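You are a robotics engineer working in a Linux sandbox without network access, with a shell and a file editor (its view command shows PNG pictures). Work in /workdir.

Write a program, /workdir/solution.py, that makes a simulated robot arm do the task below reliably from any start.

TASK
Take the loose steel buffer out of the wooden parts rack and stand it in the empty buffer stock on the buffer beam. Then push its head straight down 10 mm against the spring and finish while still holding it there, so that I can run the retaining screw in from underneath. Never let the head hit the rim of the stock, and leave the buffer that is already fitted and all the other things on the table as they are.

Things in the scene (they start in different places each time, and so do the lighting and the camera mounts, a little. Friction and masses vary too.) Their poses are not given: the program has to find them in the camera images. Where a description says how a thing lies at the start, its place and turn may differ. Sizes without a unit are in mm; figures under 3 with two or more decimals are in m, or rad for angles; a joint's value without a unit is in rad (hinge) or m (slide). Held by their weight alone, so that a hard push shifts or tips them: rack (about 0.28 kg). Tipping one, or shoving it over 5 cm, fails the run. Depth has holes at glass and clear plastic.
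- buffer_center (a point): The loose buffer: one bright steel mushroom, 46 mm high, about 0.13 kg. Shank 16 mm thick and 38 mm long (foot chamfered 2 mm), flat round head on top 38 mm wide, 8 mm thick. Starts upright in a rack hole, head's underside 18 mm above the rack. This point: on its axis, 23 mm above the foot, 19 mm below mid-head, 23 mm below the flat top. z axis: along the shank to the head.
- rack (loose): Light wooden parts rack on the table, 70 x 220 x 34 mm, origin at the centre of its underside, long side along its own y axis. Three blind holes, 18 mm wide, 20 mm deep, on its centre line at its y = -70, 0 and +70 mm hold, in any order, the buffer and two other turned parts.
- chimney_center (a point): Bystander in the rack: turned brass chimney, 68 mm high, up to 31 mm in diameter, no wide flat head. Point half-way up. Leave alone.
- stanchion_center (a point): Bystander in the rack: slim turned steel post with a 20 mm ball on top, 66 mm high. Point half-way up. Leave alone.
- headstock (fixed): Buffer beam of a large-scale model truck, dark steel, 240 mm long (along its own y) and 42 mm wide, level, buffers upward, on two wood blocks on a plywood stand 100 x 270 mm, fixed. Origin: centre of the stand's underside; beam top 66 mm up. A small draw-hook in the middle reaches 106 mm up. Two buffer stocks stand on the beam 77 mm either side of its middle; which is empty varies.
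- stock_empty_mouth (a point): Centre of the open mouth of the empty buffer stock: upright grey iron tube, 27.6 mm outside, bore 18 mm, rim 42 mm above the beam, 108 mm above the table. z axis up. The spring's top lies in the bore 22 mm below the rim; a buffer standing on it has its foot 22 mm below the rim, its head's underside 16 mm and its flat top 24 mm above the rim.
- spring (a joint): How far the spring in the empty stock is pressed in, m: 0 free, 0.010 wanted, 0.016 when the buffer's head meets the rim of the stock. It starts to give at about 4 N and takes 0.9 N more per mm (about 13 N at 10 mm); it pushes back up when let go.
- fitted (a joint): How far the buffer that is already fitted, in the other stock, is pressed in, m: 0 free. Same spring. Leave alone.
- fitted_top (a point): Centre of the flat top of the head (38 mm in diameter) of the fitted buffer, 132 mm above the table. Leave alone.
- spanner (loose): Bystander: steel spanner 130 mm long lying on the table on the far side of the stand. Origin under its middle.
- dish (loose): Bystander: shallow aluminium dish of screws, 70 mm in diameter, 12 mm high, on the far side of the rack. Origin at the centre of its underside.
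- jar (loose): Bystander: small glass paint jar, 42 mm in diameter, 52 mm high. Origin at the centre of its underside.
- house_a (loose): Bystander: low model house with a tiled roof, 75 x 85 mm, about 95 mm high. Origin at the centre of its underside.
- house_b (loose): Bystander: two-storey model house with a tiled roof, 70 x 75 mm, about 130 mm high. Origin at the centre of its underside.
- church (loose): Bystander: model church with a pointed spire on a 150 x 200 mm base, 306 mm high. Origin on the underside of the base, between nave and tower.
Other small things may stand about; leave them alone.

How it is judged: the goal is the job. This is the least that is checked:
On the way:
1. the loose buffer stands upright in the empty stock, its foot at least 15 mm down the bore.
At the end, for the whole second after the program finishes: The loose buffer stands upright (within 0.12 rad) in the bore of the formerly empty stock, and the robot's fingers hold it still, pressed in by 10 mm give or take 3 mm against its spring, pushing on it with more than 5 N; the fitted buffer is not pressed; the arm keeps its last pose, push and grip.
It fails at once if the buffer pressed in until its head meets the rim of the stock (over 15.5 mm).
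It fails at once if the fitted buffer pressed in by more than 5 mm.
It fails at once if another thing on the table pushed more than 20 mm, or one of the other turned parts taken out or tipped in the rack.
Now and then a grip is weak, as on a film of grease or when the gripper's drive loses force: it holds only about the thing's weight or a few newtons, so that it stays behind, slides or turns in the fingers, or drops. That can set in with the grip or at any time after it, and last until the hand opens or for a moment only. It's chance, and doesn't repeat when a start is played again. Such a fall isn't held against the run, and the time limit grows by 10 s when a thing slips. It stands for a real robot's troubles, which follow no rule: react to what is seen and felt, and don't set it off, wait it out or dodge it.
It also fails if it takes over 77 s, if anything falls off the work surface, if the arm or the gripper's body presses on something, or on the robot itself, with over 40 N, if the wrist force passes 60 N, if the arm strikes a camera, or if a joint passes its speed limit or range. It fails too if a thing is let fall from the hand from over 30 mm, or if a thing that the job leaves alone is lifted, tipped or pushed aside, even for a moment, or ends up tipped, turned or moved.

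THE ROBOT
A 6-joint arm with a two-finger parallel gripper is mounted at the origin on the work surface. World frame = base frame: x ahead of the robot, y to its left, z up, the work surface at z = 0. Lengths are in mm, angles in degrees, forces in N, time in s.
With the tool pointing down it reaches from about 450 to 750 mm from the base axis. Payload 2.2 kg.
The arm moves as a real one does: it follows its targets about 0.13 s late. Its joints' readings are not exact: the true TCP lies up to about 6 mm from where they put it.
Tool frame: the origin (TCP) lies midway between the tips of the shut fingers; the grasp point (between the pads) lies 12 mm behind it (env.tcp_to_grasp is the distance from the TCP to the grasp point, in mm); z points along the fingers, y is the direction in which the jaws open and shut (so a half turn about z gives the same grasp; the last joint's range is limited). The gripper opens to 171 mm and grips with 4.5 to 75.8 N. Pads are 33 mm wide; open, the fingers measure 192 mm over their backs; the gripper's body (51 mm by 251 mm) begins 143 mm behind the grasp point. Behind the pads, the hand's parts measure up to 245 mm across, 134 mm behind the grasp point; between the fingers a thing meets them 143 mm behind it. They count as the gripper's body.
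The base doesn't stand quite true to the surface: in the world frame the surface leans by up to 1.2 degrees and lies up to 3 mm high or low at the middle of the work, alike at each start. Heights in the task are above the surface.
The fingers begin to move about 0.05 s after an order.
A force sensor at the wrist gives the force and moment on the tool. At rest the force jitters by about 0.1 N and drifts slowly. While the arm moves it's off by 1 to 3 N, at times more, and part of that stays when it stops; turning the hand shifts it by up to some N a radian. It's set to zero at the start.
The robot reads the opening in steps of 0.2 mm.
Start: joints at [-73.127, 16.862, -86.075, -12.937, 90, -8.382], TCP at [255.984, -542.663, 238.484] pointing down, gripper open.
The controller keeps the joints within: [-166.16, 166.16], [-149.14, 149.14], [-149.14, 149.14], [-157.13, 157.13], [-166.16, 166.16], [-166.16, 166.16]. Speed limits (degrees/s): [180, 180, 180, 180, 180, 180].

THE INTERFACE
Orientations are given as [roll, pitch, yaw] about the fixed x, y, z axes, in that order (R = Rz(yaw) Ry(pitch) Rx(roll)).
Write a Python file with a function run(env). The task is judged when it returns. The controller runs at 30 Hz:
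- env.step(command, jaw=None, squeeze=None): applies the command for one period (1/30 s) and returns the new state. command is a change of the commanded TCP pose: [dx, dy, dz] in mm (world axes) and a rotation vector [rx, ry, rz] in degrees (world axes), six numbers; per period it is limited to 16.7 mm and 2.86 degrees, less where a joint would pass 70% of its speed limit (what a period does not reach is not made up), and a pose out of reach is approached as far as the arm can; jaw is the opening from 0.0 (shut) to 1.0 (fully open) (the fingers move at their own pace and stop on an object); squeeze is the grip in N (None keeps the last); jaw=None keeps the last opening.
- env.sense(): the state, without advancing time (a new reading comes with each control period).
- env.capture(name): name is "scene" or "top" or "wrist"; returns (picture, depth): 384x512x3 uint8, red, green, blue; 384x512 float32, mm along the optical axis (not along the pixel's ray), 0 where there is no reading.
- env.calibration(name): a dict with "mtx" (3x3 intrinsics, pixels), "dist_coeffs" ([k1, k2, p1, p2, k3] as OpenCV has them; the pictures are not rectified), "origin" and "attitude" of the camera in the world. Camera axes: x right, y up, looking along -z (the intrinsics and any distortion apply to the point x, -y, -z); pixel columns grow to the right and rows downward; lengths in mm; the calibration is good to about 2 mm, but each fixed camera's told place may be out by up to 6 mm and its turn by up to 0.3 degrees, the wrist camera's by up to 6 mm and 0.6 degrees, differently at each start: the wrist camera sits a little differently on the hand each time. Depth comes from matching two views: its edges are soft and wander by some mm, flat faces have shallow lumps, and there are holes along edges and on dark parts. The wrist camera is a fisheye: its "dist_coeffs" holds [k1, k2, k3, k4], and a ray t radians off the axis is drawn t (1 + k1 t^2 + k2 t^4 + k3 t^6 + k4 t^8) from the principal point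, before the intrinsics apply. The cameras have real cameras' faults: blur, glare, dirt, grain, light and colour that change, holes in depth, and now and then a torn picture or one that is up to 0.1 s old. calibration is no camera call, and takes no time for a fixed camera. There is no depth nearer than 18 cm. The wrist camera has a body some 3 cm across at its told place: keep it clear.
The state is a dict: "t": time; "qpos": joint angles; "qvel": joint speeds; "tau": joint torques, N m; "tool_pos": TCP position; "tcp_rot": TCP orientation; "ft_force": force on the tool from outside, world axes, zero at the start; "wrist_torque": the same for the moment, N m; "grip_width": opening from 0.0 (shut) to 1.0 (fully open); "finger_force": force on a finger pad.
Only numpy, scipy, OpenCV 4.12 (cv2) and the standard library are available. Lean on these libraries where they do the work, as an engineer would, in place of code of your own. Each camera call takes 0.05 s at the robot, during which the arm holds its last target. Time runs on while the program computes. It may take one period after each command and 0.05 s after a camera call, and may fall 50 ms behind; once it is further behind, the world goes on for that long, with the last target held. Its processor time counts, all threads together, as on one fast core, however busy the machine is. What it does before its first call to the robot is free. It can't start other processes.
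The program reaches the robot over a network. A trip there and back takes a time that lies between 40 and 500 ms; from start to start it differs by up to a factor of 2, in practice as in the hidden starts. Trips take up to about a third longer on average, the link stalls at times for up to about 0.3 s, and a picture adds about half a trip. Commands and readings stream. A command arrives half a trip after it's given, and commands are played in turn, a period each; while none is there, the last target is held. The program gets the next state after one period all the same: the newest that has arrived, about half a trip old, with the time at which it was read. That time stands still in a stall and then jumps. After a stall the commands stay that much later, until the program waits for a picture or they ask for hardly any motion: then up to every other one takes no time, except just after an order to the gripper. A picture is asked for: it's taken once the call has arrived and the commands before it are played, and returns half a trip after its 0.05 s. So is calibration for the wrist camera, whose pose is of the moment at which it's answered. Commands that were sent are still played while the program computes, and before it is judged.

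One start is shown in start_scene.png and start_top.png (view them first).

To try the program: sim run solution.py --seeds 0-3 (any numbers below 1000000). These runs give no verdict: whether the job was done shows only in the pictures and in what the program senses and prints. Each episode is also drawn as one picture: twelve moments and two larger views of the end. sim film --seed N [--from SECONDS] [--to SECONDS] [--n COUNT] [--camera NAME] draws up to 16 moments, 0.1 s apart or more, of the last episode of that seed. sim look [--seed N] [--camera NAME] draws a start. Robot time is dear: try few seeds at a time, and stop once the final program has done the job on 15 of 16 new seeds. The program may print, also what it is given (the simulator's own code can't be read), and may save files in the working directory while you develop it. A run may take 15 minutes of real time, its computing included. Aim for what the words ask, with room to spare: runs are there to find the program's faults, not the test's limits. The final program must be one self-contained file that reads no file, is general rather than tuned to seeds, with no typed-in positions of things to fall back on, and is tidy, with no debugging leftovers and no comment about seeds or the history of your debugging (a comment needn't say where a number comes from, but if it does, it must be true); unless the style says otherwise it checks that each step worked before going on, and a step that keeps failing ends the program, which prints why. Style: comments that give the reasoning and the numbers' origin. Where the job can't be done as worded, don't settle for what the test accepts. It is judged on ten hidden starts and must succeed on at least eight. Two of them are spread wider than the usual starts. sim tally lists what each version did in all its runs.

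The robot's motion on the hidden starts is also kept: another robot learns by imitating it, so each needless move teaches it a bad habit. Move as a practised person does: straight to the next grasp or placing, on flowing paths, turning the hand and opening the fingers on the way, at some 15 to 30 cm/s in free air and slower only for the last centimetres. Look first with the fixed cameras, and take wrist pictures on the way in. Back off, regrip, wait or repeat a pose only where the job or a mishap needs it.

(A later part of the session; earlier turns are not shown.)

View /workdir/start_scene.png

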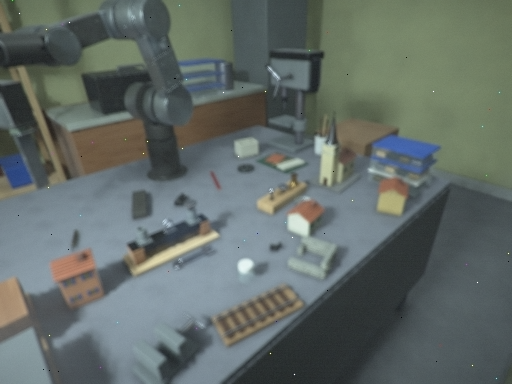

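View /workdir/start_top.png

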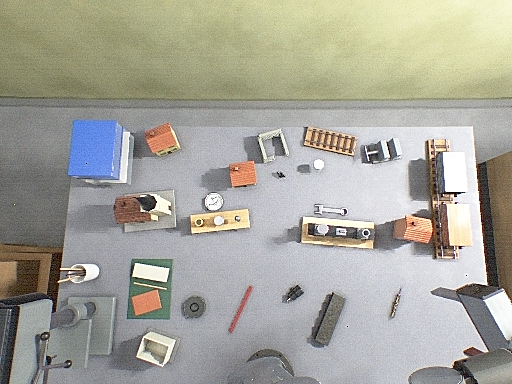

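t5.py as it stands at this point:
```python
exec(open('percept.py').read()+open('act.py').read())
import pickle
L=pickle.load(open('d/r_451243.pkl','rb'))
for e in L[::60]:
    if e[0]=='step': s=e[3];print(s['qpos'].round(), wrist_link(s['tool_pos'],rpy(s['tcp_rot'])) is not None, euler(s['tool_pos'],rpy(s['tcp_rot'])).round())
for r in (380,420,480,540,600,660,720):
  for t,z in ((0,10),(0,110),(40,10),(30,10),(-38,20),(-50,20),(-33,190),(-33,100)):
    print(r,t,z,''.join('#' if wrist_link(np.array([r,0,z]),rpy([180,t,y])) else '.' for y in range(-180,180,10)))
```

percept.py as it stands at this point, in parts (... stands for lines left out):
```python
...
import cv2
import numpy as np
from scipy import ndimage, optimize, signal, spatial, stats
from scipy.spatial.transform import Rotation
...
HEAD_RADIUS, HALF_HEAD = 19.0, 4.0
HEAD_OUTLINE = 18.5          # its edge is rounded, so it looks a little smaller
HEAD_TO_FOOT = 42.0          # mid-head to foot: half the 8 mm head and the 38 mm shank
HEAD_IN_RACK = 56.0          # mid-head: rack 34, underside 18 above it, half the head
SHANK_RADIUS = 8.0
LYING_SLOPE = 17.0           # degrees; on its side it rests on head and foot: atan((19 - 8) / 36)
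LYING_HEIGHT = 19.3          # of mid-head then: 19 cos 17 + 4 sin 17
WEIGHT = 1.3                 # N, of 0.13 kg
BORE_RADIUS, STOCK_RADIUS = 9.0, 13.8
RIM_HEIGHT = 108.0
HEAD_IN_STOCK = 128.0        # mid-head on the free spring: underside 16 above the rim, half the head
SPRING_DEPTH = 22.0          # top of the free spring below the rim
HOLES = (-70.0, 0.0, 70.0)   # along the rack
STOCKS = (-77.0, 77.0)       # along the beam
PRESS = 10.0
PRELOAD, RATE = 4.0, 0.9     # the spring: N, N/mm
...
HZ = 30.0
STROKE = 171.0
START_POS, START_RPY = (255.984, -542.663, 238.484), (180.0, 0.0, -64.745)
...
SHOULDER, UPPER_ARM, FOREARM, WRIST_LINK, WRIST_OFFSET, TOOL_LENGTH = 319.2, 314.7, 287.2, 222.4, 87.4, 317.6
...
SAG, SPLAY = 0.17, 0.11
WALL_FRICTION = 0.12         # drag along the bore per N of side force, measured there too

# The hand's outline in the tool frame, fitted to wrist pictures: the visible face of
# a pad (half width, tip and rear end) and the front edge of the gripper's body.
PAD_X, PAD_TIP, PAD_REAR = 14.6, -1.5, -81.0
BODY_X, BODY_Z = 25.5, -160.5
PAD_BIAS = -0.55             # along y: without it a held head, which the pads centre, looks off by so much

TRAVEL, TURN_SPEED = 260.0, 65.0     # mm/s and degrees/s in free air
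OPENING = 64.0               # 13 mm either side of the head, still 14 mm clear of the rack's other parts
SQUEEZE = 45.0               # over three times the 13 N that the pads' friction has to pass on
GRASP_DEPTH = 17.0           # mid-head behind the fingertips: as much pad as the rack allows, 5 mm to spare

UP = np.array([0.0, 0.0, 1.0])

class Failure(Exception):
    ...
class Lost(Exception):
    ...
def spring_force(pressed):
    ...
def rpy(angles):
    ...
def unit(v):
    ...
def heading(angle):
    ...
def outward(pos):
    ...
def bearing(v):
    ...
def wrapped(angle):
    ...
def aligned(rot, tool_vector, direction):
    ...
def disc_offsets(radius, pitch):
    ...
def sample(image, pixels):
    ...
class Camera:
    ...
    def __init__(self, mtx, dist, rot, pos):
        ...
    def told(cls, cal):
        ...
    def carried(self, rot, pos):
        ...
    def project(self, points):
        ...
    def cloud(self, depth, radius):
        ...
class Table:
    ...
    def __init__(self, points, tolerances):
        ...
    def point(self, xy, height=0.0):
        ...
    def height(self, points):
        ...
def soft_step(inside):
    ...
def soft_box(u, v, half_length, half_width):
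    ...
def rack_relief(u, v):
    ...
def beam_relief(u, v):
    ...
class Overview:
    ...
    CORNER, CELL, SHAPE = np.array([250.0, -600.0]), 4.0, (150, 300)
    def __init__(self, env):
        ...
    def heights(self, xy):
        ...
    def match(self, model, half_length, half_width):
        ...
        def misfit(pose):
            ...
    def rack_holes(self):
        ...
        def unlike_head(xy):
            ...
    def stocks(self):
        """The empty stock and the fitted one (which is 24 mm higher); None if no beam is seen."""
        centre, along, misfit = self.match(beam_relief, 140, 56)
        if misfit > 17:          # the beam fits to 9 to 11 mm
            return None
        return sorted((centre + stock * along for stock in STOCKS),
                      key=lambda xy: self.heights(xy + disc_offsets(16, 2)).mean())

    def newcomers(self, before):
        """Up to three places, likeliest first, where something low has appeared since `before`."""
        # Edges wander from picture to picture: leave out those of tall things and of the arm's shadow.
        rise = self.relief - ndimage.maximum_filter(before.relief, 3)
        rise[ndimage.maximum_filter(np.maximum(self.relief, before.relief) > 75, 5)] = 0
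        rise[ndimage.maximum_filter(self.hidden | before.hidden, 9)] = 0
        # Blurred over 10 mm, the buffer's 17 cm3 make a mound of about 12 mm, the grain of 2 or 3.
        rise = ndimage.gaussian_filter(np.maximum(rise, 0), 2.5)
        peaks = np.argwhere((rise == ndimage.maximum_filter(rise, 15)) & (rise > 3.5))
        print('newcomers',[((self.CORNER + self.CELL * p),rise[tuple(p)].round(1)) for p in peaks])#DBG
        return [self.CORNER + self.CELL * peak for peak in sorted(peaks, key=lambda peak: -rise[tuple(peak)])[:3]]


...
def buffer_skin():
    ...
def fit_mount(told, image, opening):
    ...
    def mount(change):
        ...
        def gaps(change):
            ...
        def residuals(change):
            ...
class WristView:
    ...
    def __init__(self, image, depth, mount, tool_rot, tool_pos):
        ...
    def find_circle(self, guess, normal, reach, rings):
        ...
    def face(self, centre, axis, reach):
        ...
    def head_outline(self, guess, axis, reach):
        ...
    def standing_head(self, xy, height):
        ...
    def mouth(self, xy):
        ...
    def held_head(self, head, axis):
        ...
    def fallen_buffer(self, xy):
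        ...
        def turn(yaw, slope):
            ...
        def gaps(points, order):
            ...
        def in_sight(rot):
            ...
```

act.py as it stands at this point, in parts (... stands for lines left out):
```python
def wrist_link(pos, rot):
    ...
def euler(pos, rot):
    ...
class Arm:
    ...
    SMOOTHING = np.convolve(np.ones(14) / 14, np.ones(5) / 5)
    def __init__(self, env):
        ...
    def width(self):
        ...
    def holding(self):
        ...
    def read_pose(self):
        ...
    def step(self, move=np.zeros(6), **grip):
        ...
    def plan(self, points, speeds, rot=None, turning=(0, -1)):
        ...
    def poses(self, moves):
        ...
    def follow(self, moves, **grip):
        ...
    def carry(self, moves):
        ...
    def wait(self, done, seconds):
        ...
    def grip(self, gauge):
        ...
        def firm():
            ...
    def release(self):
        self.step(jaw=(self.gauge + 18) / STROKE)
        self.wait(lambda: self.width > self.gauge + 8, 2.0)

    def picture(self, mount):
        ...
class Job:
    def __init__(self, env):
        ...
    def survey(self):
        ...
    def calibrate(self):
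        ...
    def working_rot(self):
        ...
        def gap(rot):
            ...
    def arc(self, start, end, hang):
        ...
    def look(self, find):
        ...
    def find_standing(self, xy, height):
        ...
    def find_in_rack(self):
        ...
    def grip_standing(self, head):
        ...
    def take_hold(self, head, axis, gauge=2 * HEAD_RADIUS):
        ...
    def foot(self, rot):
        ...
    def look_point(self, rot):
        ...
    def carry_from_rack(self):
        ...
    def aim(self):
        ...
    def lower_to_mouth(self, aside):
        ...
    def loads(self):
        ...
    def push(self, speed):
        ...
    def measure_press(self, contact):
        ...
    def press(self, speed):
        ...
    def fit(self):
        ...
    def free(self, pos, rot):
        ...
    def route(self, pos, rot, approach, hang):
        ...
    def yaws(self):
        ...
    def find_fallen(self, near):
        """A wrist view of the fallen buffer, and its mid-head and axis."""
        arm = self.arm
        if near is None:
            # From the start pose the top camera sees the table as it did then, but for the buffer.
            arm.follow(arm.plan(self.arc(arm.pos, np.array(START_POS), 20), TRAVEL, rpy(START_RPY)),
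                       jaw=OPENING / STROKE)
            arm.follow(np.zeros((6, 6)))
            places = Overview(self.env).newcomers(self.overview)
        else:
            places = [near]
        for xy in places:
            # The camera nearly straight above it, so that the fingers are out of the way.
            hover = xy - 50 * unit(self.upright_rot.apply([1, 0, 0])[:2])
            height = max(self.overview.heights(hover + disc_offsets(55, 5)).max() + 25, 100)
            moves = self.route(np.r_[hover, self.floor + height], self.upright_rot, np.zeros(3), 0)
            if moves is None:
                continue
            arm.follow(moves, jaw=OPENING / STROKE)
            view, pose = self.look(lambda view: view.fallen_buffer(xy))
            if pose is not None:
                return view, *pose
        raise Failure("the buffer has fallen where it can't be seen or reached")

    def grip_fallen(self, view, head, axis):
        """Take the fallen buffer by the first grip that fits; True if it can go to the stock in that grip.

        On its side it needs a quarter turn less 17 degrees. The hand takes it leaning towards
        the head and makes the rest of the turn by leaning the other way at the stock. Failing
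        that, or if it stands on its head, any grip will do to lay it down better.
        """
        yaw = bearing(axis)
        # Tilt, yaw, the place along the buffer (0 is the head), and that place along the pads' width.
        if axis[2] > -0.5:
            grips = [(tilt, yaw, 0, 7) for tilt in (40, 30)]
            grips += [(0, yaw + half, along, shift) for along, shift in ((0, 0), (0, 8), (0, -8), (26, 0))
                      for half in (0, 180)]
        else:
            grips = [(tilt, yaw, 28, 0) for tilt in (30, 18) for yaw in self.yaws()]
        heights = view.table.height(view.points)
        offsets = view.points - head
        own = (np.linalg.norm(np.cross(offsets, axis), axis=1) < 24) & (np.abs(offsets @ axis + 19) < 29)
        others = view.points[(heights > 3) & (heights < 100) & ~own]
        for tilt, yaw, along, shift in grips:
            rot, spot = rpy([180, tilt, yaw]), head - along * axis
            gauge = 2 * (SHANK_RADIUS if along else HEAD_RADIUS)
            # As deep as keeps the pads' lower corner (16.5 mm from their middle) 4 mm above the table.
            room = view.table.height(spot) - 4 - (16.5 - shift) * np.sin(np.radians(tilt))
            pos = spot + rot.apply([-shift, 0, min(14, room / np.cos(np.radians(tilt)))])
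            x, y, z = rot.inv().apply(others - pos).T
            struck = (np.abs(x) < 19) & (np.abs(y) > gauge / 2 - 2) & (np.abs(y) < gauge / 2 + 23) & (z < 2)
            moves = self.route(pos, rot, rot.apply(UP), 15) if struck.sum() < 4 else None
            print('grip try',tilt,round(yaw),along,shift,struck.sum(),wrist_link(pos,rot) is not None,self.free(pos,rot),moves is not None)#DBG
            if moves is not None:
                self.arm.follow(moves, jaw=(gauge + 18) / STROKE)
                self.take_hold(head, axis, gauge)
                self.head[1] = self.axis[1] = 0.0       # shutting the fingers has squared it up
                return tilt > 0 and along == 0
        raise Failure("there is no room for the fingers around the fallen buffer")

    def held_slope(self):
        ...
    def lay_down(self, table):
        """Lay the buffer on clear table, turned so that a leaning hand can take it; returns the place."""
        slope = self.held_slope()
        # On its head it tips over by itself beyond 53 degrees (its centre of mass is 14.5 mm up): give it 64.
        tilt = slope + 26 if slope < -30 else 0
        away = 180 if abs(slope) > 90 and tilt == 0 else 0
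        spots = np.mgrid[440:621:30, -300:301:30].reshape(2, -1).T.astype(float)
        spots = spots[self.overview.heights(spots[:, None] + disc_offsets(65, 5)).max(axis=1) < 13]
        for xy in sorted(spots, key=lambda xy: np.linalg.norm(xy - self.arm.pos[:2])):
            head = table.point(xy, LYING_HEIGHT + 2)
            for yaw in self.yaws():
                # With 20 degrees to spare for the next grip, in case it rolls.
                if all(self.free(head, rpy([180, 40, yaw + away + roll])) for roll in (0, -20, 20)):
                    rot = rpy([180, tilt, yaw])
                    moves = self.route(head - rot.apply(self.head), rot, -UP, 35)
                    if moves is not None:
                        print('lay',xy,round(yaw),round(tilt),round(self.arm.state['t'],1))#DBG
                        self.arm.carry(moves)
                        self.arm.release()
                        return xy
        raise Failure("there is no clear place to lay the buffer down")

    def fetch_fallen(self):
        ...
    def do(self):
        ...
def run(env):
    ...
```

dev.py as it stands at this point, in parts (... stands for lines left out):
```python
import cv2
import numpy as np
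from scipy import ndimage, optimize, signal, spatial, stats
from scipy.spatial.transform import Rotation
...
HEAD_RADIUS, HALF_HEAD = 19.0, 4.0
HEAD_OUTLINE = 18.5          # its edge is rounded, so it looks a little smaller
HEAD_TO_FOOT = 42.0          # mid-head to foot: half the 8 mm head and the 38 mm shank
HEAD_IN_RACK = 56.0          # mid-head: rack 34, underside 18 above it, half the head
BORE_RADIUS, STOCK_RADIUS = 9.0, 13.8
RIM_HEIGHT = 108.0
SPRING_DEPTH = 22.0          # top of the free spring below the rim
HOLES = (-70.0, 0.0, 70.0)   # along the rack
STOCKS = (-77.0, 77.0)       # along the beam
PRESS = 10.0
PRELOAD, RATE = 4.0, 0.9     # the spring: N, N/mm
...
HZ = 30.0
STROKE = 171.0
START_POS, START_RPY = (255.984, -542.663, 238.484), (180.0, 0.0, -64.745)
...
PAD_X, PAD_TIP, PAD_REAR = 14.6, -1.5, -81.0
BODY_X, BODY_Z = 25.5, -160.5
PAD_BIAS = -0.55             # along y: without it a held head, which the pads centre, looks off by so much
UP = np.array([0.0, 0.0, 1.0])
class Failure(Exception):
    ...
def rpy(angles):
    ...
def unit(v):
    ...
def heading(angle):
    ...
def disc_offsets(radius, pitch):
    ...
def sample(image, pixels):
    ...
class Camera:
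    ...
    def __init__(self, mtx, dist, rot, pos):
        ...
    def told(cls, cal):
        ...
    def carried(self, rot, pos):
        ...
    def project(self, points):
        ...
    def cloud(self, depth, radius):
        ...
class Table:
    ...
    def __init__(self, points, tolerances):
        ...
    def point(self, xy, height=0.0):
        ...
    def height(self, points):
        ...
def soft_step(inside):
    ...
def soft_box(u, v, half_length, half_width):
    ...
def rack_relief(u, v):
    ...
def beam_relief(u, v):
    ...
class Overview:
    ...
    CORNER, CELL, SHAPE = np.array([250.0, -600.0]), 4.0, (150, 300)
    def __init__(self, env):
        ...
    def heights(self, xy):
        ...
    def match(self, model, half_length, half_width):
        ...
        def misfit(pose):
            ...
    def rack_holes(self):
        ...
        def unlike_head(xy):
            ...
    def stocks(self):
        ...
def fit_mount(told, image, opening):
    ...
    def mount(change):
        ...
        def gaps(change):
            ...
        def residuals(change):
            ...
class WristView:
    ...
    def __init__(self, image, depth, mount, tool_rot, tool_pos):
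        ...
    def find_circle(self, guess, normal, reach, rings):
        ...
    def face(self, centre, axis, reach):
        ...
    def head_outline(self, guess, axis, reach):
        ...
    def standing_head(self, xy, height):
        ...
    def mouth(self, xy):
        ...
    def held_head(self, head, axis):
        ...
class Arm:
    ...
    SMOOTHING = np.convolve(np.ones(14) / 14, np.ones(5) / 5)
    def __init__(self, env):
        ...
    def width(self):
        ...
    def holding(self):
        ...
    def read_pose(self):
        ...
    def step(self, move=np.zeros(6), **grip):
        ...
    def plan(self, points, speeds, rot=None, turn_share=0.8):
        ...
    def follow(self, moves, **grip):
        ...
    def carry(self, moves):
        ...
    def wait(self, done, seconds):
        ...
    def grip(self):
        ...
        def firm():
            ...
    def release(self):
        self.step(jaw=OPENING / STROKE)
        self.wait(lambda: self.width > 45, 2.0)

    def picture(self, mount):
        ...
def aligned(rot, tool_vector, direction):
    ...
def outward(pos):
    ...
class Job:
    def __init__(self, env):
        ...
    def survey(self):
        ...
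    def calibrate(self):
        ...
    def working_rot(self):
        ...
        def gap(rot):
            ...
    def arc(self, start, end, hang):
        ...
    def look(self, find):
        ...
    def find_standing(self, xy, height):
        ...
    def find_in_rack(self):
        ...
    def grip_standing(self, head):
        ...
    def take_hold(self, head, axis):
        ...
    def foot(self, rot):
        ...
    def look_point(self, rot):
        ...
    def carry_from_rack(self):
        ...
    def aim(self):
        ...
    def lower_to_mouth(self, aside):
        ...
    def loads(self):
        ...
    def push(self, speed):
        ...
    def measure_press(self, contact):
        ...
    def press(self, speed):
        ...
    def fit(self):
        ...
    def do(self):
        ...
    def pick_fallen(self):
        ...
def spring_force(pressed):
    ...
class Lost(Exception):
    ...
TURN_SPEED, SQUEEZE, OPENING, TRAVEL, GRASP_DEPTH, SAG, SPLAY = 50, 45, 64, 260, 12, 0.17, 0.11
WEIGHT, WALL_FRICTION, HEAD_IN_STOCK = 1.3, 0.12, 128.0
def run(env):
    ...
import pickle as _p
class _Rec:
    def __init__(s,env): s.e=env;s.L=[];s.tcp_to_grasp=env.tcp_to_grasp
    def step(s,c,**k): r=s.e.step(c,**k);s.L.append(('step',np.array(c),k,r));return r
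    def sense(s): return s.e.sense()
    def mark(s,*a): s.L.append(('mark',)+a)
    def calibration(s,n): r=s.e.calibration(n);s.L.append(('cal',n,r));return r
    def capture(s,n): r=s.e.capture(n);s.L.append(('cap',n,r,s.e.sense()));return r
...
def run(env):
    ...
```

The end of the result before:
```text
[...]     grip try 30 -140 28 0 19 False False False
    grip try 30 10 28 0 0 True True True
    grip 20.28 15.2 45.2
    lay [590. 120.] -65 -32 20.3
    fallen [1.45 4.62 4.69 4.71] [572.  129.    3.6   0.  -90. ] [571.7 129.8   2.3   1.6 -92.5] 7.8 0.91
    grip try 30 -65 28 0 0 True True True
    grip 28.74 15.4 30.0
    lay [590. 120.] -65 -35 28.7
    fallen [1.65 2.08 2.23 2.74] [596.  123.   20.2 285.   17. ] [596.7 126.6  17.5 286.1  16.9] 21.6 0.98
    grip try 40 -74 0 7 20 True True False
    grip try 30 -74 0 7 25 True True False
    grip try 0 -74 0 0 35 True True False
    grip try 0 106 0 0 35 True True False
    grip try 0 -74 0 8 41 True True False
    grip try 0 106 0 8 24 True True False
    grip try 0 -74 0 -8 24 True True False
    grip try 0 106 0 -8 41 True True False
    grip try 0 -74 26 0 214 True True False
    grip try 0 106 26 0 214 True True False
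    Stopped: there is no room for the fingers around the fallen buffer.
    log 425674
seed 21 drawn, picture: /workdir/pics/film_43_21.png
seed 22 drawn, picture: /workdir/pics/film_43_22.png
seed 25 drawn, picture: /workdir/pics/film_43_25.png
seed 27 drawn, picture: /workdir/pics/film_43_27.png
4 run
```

```bash
cd /workdir; python3 - <<'E'
import pickle,cv2,numpy as np
R=[]
for k in "448320 421214 423723 425674".split():
    L=pickle.load(open('d/r_%s.pkl'%k,'rb'));w=[e[2][0][110:260,180:330,::-1] for e in L if e[0]=='cap' and e[1]=='wrist'][-6:]
    R.append(np.hstack([w[0]*0]*(6-len(w))+w))
    S=[e[3] for e in L if e[0]=='step'];v=np.abs([s['qvel'] for s in S]);i=v.max(1).argmax();print(S[i]['t'],S[i]['qvel'].round(),S[i]['qpos'].round())
cv2.imwrite('d/w.png',cv2.resize(np.vstack(R),None,fx=2,fy=2,interpolation=cv2.INTER_CUBIC))
E
sim tally | tail -2
```

View /workdir/d/w.png

View /workdir/pics/film_43_25.png

```text
33.4667 [-21.  62. 108. 104.  21. -44.] [-21.  35. -83.  -8. 106.  36.]
39.0667 [ 16.   7. -22. -61. -26.  83.] [ -40.   31. -121.  -71.  117.  -68.]
20.8583 [-26. -19.  -8.  10.  52. -64.] [ -15.   24. -124.  -66.   73.   64.]
22.1083 [ -2. -23. -66. -85.  -2.  49.] [  7.  26. -93. -17.  94.  18.]
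version 8, devd.py: 4 runs, on seeds 21-22,25,27; peak wrist force 13 N, highest fall 77 mm, largest shift of a thing to be left alone 40 mm
The program as it stands hasn't run.
```

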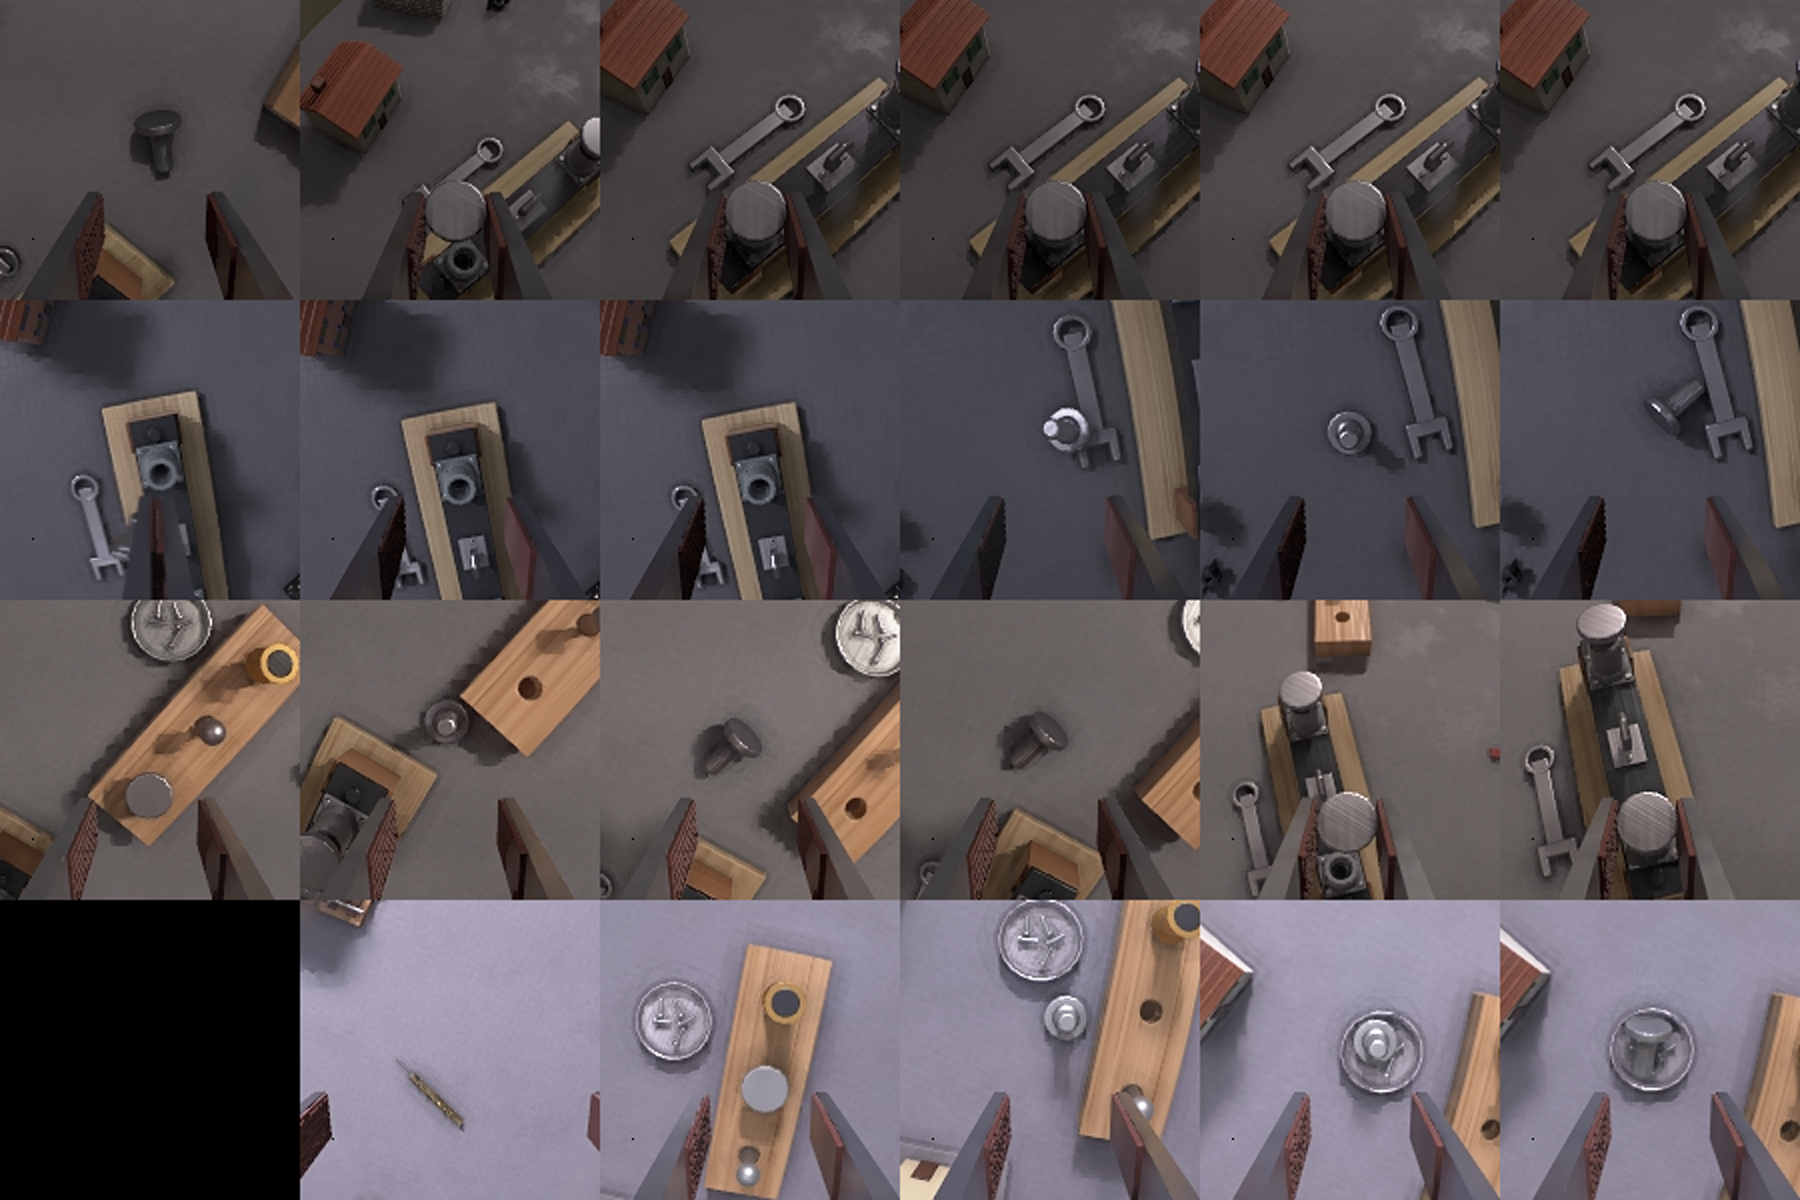

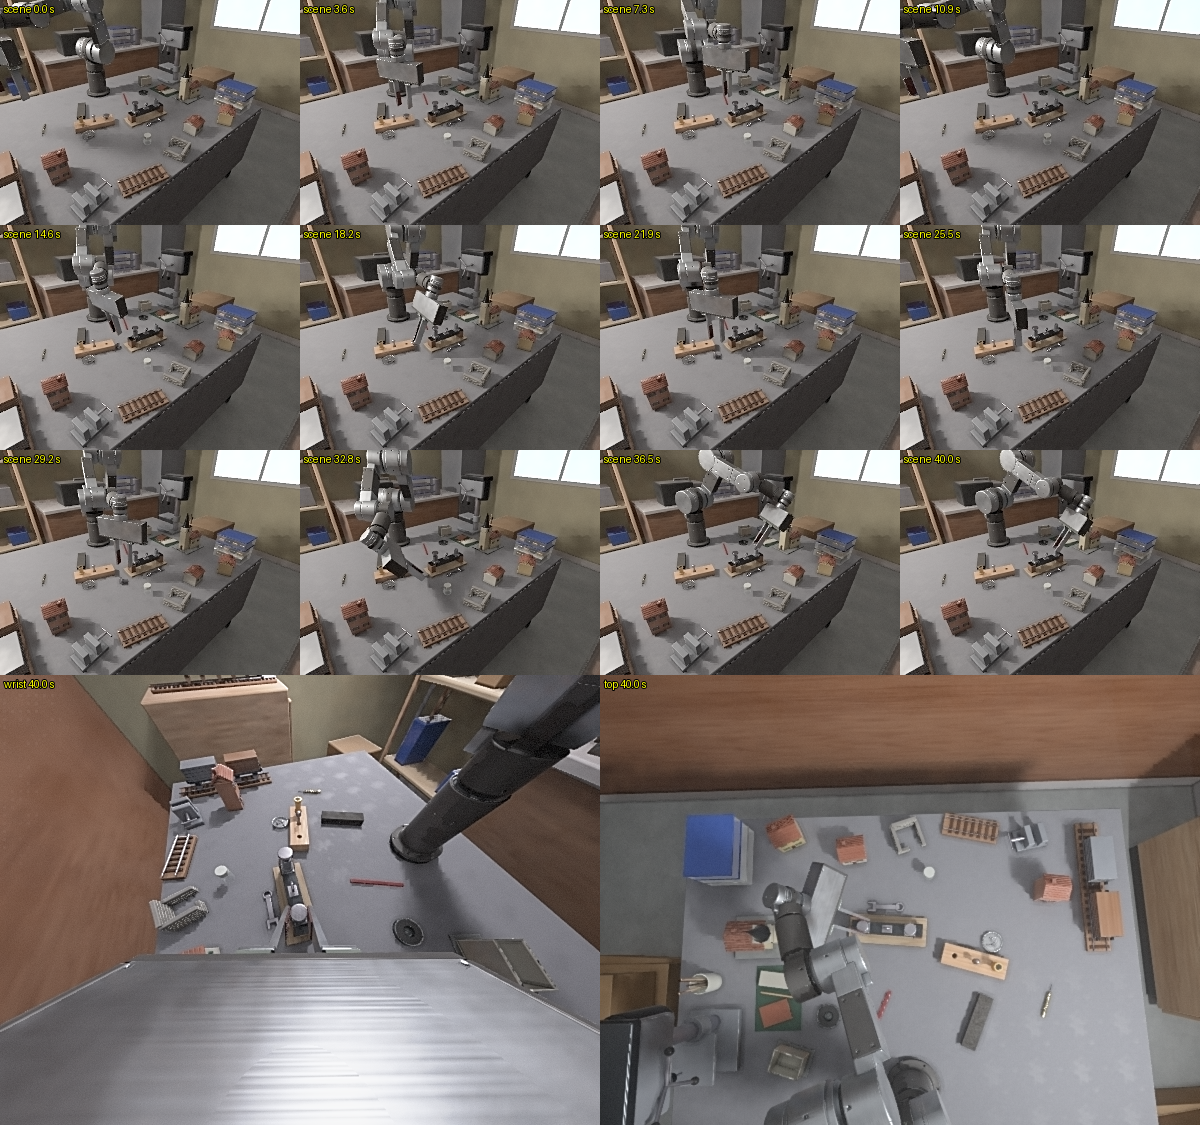

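```bash
cd /workdir; python3 - <<'E'
s=open('percept.py').read()
s=s.replace('''    def newcomers(self''','''    def clear_spots(self):
        """Places in the middle of the arm's reach with 65 mm of bare table all round."""
        spots = np.mgrid[440:641:25, -325:326:25].reshape(2, -1).T.astype(float)
        around = spots[:, None] + disc_offsets(65, 5)
        # Flat things such as the spanner are lost in the depth's grain, but their edges show.
        blurred = cv2.GaussianBlur(self.image, (0, 0), 1.2)
        contrast = cv2.morphologyEx(blurred, cv2.MORPH_GRADIENT, np.ones((3, 3)))
        edges = np.percentile(sample(contrast, self.camera.project(self.table.point(around))).max(axis=2), 99, axis=1)
        return spots[(self.heights(around).max(axis=1) < 13) & (edges < 1.5 * np.percentile(edges, 5) + 5)]

    def newcomers(self''')
s=s.replace("260.0, 65.0","260.0, 55.0")
open('percept.py','w').write(s)
s=open('act.py').read()
s=s.replace('''        spots = np.mgrid[440:621:30, -300:301:30].reshape(2, -1).T.astype(float)
        spots = spots[self.overview.heights(spots[:, None] + disc_offsets(65, 5)).max(axis=1) < 13]
        for xy in sorted(spots, key''','''        for xy in sorted(self.clear_spots, key''')
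s=s.replace('''            places = Overview(self.env).newcomers(self.overview)
''','''            after = Overview(self.env)
            places, self.clear_spots = after.newcomers(self.overview), after.clear_spots()
''')
s=s.replace("axis=1) < 24) & (np.abs(offsets @ axis + 19) < 29)","axis=1) < 30) & (np.abs(offsets @ axis + 19) < 33)")
s=s.replace("        own = (","        # The buffer's own points, with the 10 mm skirt that the soft depth edges give it.\n        own = (")
s=s.replace('''        self.step(jaw=(self.gauge + 18) / STROKE)
        self.wait(lambda: self.width > self.gauge + 8, 2.0)''','''        self.step(jaw=OPENING / STROKE)
        self.wait(lambda: self.width > 2 * HEAD_RADIUS + 8, 2.0)''')
open('act.py','w').write(s)
E
cat > t6.py <<'E'
from percept import *
import pickle,glob
class E:
    def __init__(s,cal,c): s.cal,s.c=cal,c
    def calibration(s,n): return s.cal
    def capture(s,n): return s.c
V=[]
for f in sorted(glob.glob('d/p*.pkl'))[2:]:
    o=pickle.load(open(f,'rb'));a=Overview(E(o['top'][0],o['top'][1][0]));im=cv2.resize(o['top'][1][0][0][...,::-1],None,fx=2,fy=2)
    c=a.clear_spots()
    for p in (a.camera.project(a.table.point(c)) if len(c) else []): cv2.circle(im,tuple((p*2).astype(int).tolist()),2,(0,0,255),-1)
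    V.append(im[300:580,260:820])
cv2.imwrite('d/t.png',np.vstack([np.hstack(V[i:i+3]) for i in range(0,12,3)]))
E
python3 t6.py
cat > inj.py <<'E'

_step0=_Rec.step
def _st(s,c,**k):
    if not hasattr(s,'n'): s.n=None;s.done=False;s.last=None
    if s.n is None and k.get('jaw')==0.0: s.n=0
    if s.n is not None: s.n+=1
    if MODE=='stay' and s.n:
        if s.n==14: k=dict(jaw=39.5/171);print('forced stay')
        if s.n==33: k=dict(jaw=0.0)
    if MODE=='weak' and s.n and s.n>60 and not s.done and any(e[0]=='mark' for e in s.L):
        k=dict(squeeze=4.5);s.done=True;print('forced weak')
    return _step0(s,c,**k)
_Rec.step=_st
_aim=Job.aim
def _a(s):
    _aim(s)
    if MODE=='miss' and not hasattr(s,'missed'): s.missed=1;s.mouth=s.mouth+[3,-4,0]
    if MODE=='near' and not hasattr(s,'missed'): s.missed=1;s.mouth=s.mouth+[1.0,-2.0,0]
Job.aim=_a
E
i=30; for m in stay weak miss near; do (cat percept.py act.py wrap.py inj.py; echo "MODE='$m'") > dev_$m.py; echo == $m; sim run dev_$m.py --seeds $i | grep -v "look \|printed\|face\|drawn\| run$"; i=$((i+1)); done; sim tally | tail -5
```

View /workdir/d/t.png

```text
== stay
seed 30: ran (15.32 s, 0.1 s of it while the program computed)
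  peaks (forces smoothed over 0.04 s; joint_speed as a share of its limit): {'wrist_N': 11.41, 'joint_speed': 0.14}
    head [ 571.6 -127.1   47.7] 1.0 239 -0.1 [-3.5 -3.8]
    forced stay
    grip 5.99 36.3 45.0
    mouth [616.3 348.5 102.3] 1.0 [ 6.9 -2.6]
    held [-1.05  0.37 -5.35] 0.96
    push t 13.04 contact 21.9 reached 30.9 spring 12.0 [-2.7 -0.4 -0.1] [0. 0. 0.]
    felt 8.9 seen 8.9 travelled 9.0 348
    Holding the buffer 8.9 mm in, with 12.0 N.
    log 431771
== weak
seed 31: ran (26.97 s, 0.35 s of it while the program computed)
  peaks (forces smoothed over 0.04 s; joint_speed as a share of its limit): {'wrist_N': 11.37, 'joint_speed': 0.13}
    head [610.3 219.9  51.4] 1.0 254 0.1 [-8.2 -9.9]
    grip 7.6 36.3 45.0
    mouth [ 538.4 -299.5  100.1] 1.0 [-7.9  5.7]
    held [ -0.83   0.13 -16.3 ] 1.0
    forced weak
    push t 15.55 contact 25.4 reached 35.5 spring 10.3 [-1.1 -0.1 -0. ] [0. 0. 0.]
    felt 7.2 seen 7.5 travelled 10.1 412
    felt 5.8 seen 6.1 travelled 12.9 433
    felt 6.2 seen 6.2 travelled 17.4 452
    The buffer slid or stuck; letting it stand on the spring and gripping it anew.
    grip 22.12 36.3 45.0
    push t 23.43 contact 22.1 reached 31.5 spring 10.2 [-0.3  0.1 -0. ] [0. 0. 0.]
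    felt 6.9 seen 7.4 travelled 9.4 403
    felt 9.1 seen 9.8 travelled 11.8 404
    Holding the buffer 9.8 mm in, with 12.2 N.
    log 427956
== miss
seed 32: ran (19.85 s, 0.1 s of it while the program computed)
  peaks (forces smoothed over 0.04 s; joint_speed as a share of its limit): {'wrist_N': 15.49, 'joint_speed': 0.16}
    head [561.8  57.   50.5] 1.0 258 -0.0 [ -4.4 -17.9]
    grip 6.78 36.5 45.4
    mouth [613.  -99.3 103.2] 1.0 [-1.2 -1.2]
    held [ -0.72   0.31 -13.85] 0.98
    push t 11.84 contact None reached 1.0 spring 14.8 [-2.5 -0.2 -0. ] [-0.4  0.4 -0. ]
    felt 11.9 seen -21.6 travelled -21.6 388
    The foot missed the bore; aiming again.
    mouth [612.8 -99.  103.1] 1.0 [-0.2  0.3]
    held [ -0.77   0.22 -13.81] 1.0
    push t 17.87 contact 23.1 reached 32.8 spring 13.7 [-7.   4.1 -0.1] [-0.3  0.7 -0. ]
    felt 10.9 seen 10.1 travelled 9.7 383
    Holding the buffer 10.1 mm in, with 13.8 N.
    log 441449
== near
seed 33: ran (21.77 s, 0.07 s of it while the program computed)
  peaks (forces smoothed over 0.04 s; joint_speed as a share of its limit): {'wrist_N': 16.58, 'joint_speed': 0.14}
    head [604.5 289.3  51.9] 1.0 255 -0.0 [-0.4 -8. ]
    grip 7.97 36.3 45.0
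    mouth [564.4  11.6 102.4] 1.0 [0.6 2.4]
    held [ -0.35   0.31 -16.23] 0.98
    push t 13.53 contact None reached 0.4 spring 16.7 [-2.8 -0.3 -0. ] [ 3.9 -0.7  0.1]
    felt 14.2 seen -21.7 travelled -21.7 393
    The foot missed the bore; aiming again.
    mouth [564.6  11.7 102.7] 1.0 [0.2 0.1]
    held [ -0.37   0.3  -16.06] 1.0
    push t 19.75 contact 22.9 reached 32.9 spring 12.8 [-4.6  1.8 -0.1] [-0.   0.4  0. ]
    felt 9.6 seen 10.2 travelled 10.0 387
    Holding the buffer 10.0 mm in, with 12.6 N.
    log 447037
version 9, dev_stay.py: 1 runs, on seeds 30; peak wrist force 11 N, highest fall 0 mm, largest shift of a thing to be left alone 0 mm
version 10, dev_weak.py: 1 runs, on seeds 31; peak wrist force 11 N, highest fall 0 mm, largest shift of a thing to be left alone 0 mm
version 11, dev_miss.py: 1 runs, on seeds 32; peak wrist force 16 N, highest fall 0 mm, largest shift of a thing to be left alone 0 mm
version 12, dev_near.py: 1 runs, on seeds 33; peak wrist force 17 N, highest fall 0 mm, largest shift of a thing to be left alone 1 mm
The program as it stands hasn't run.
```

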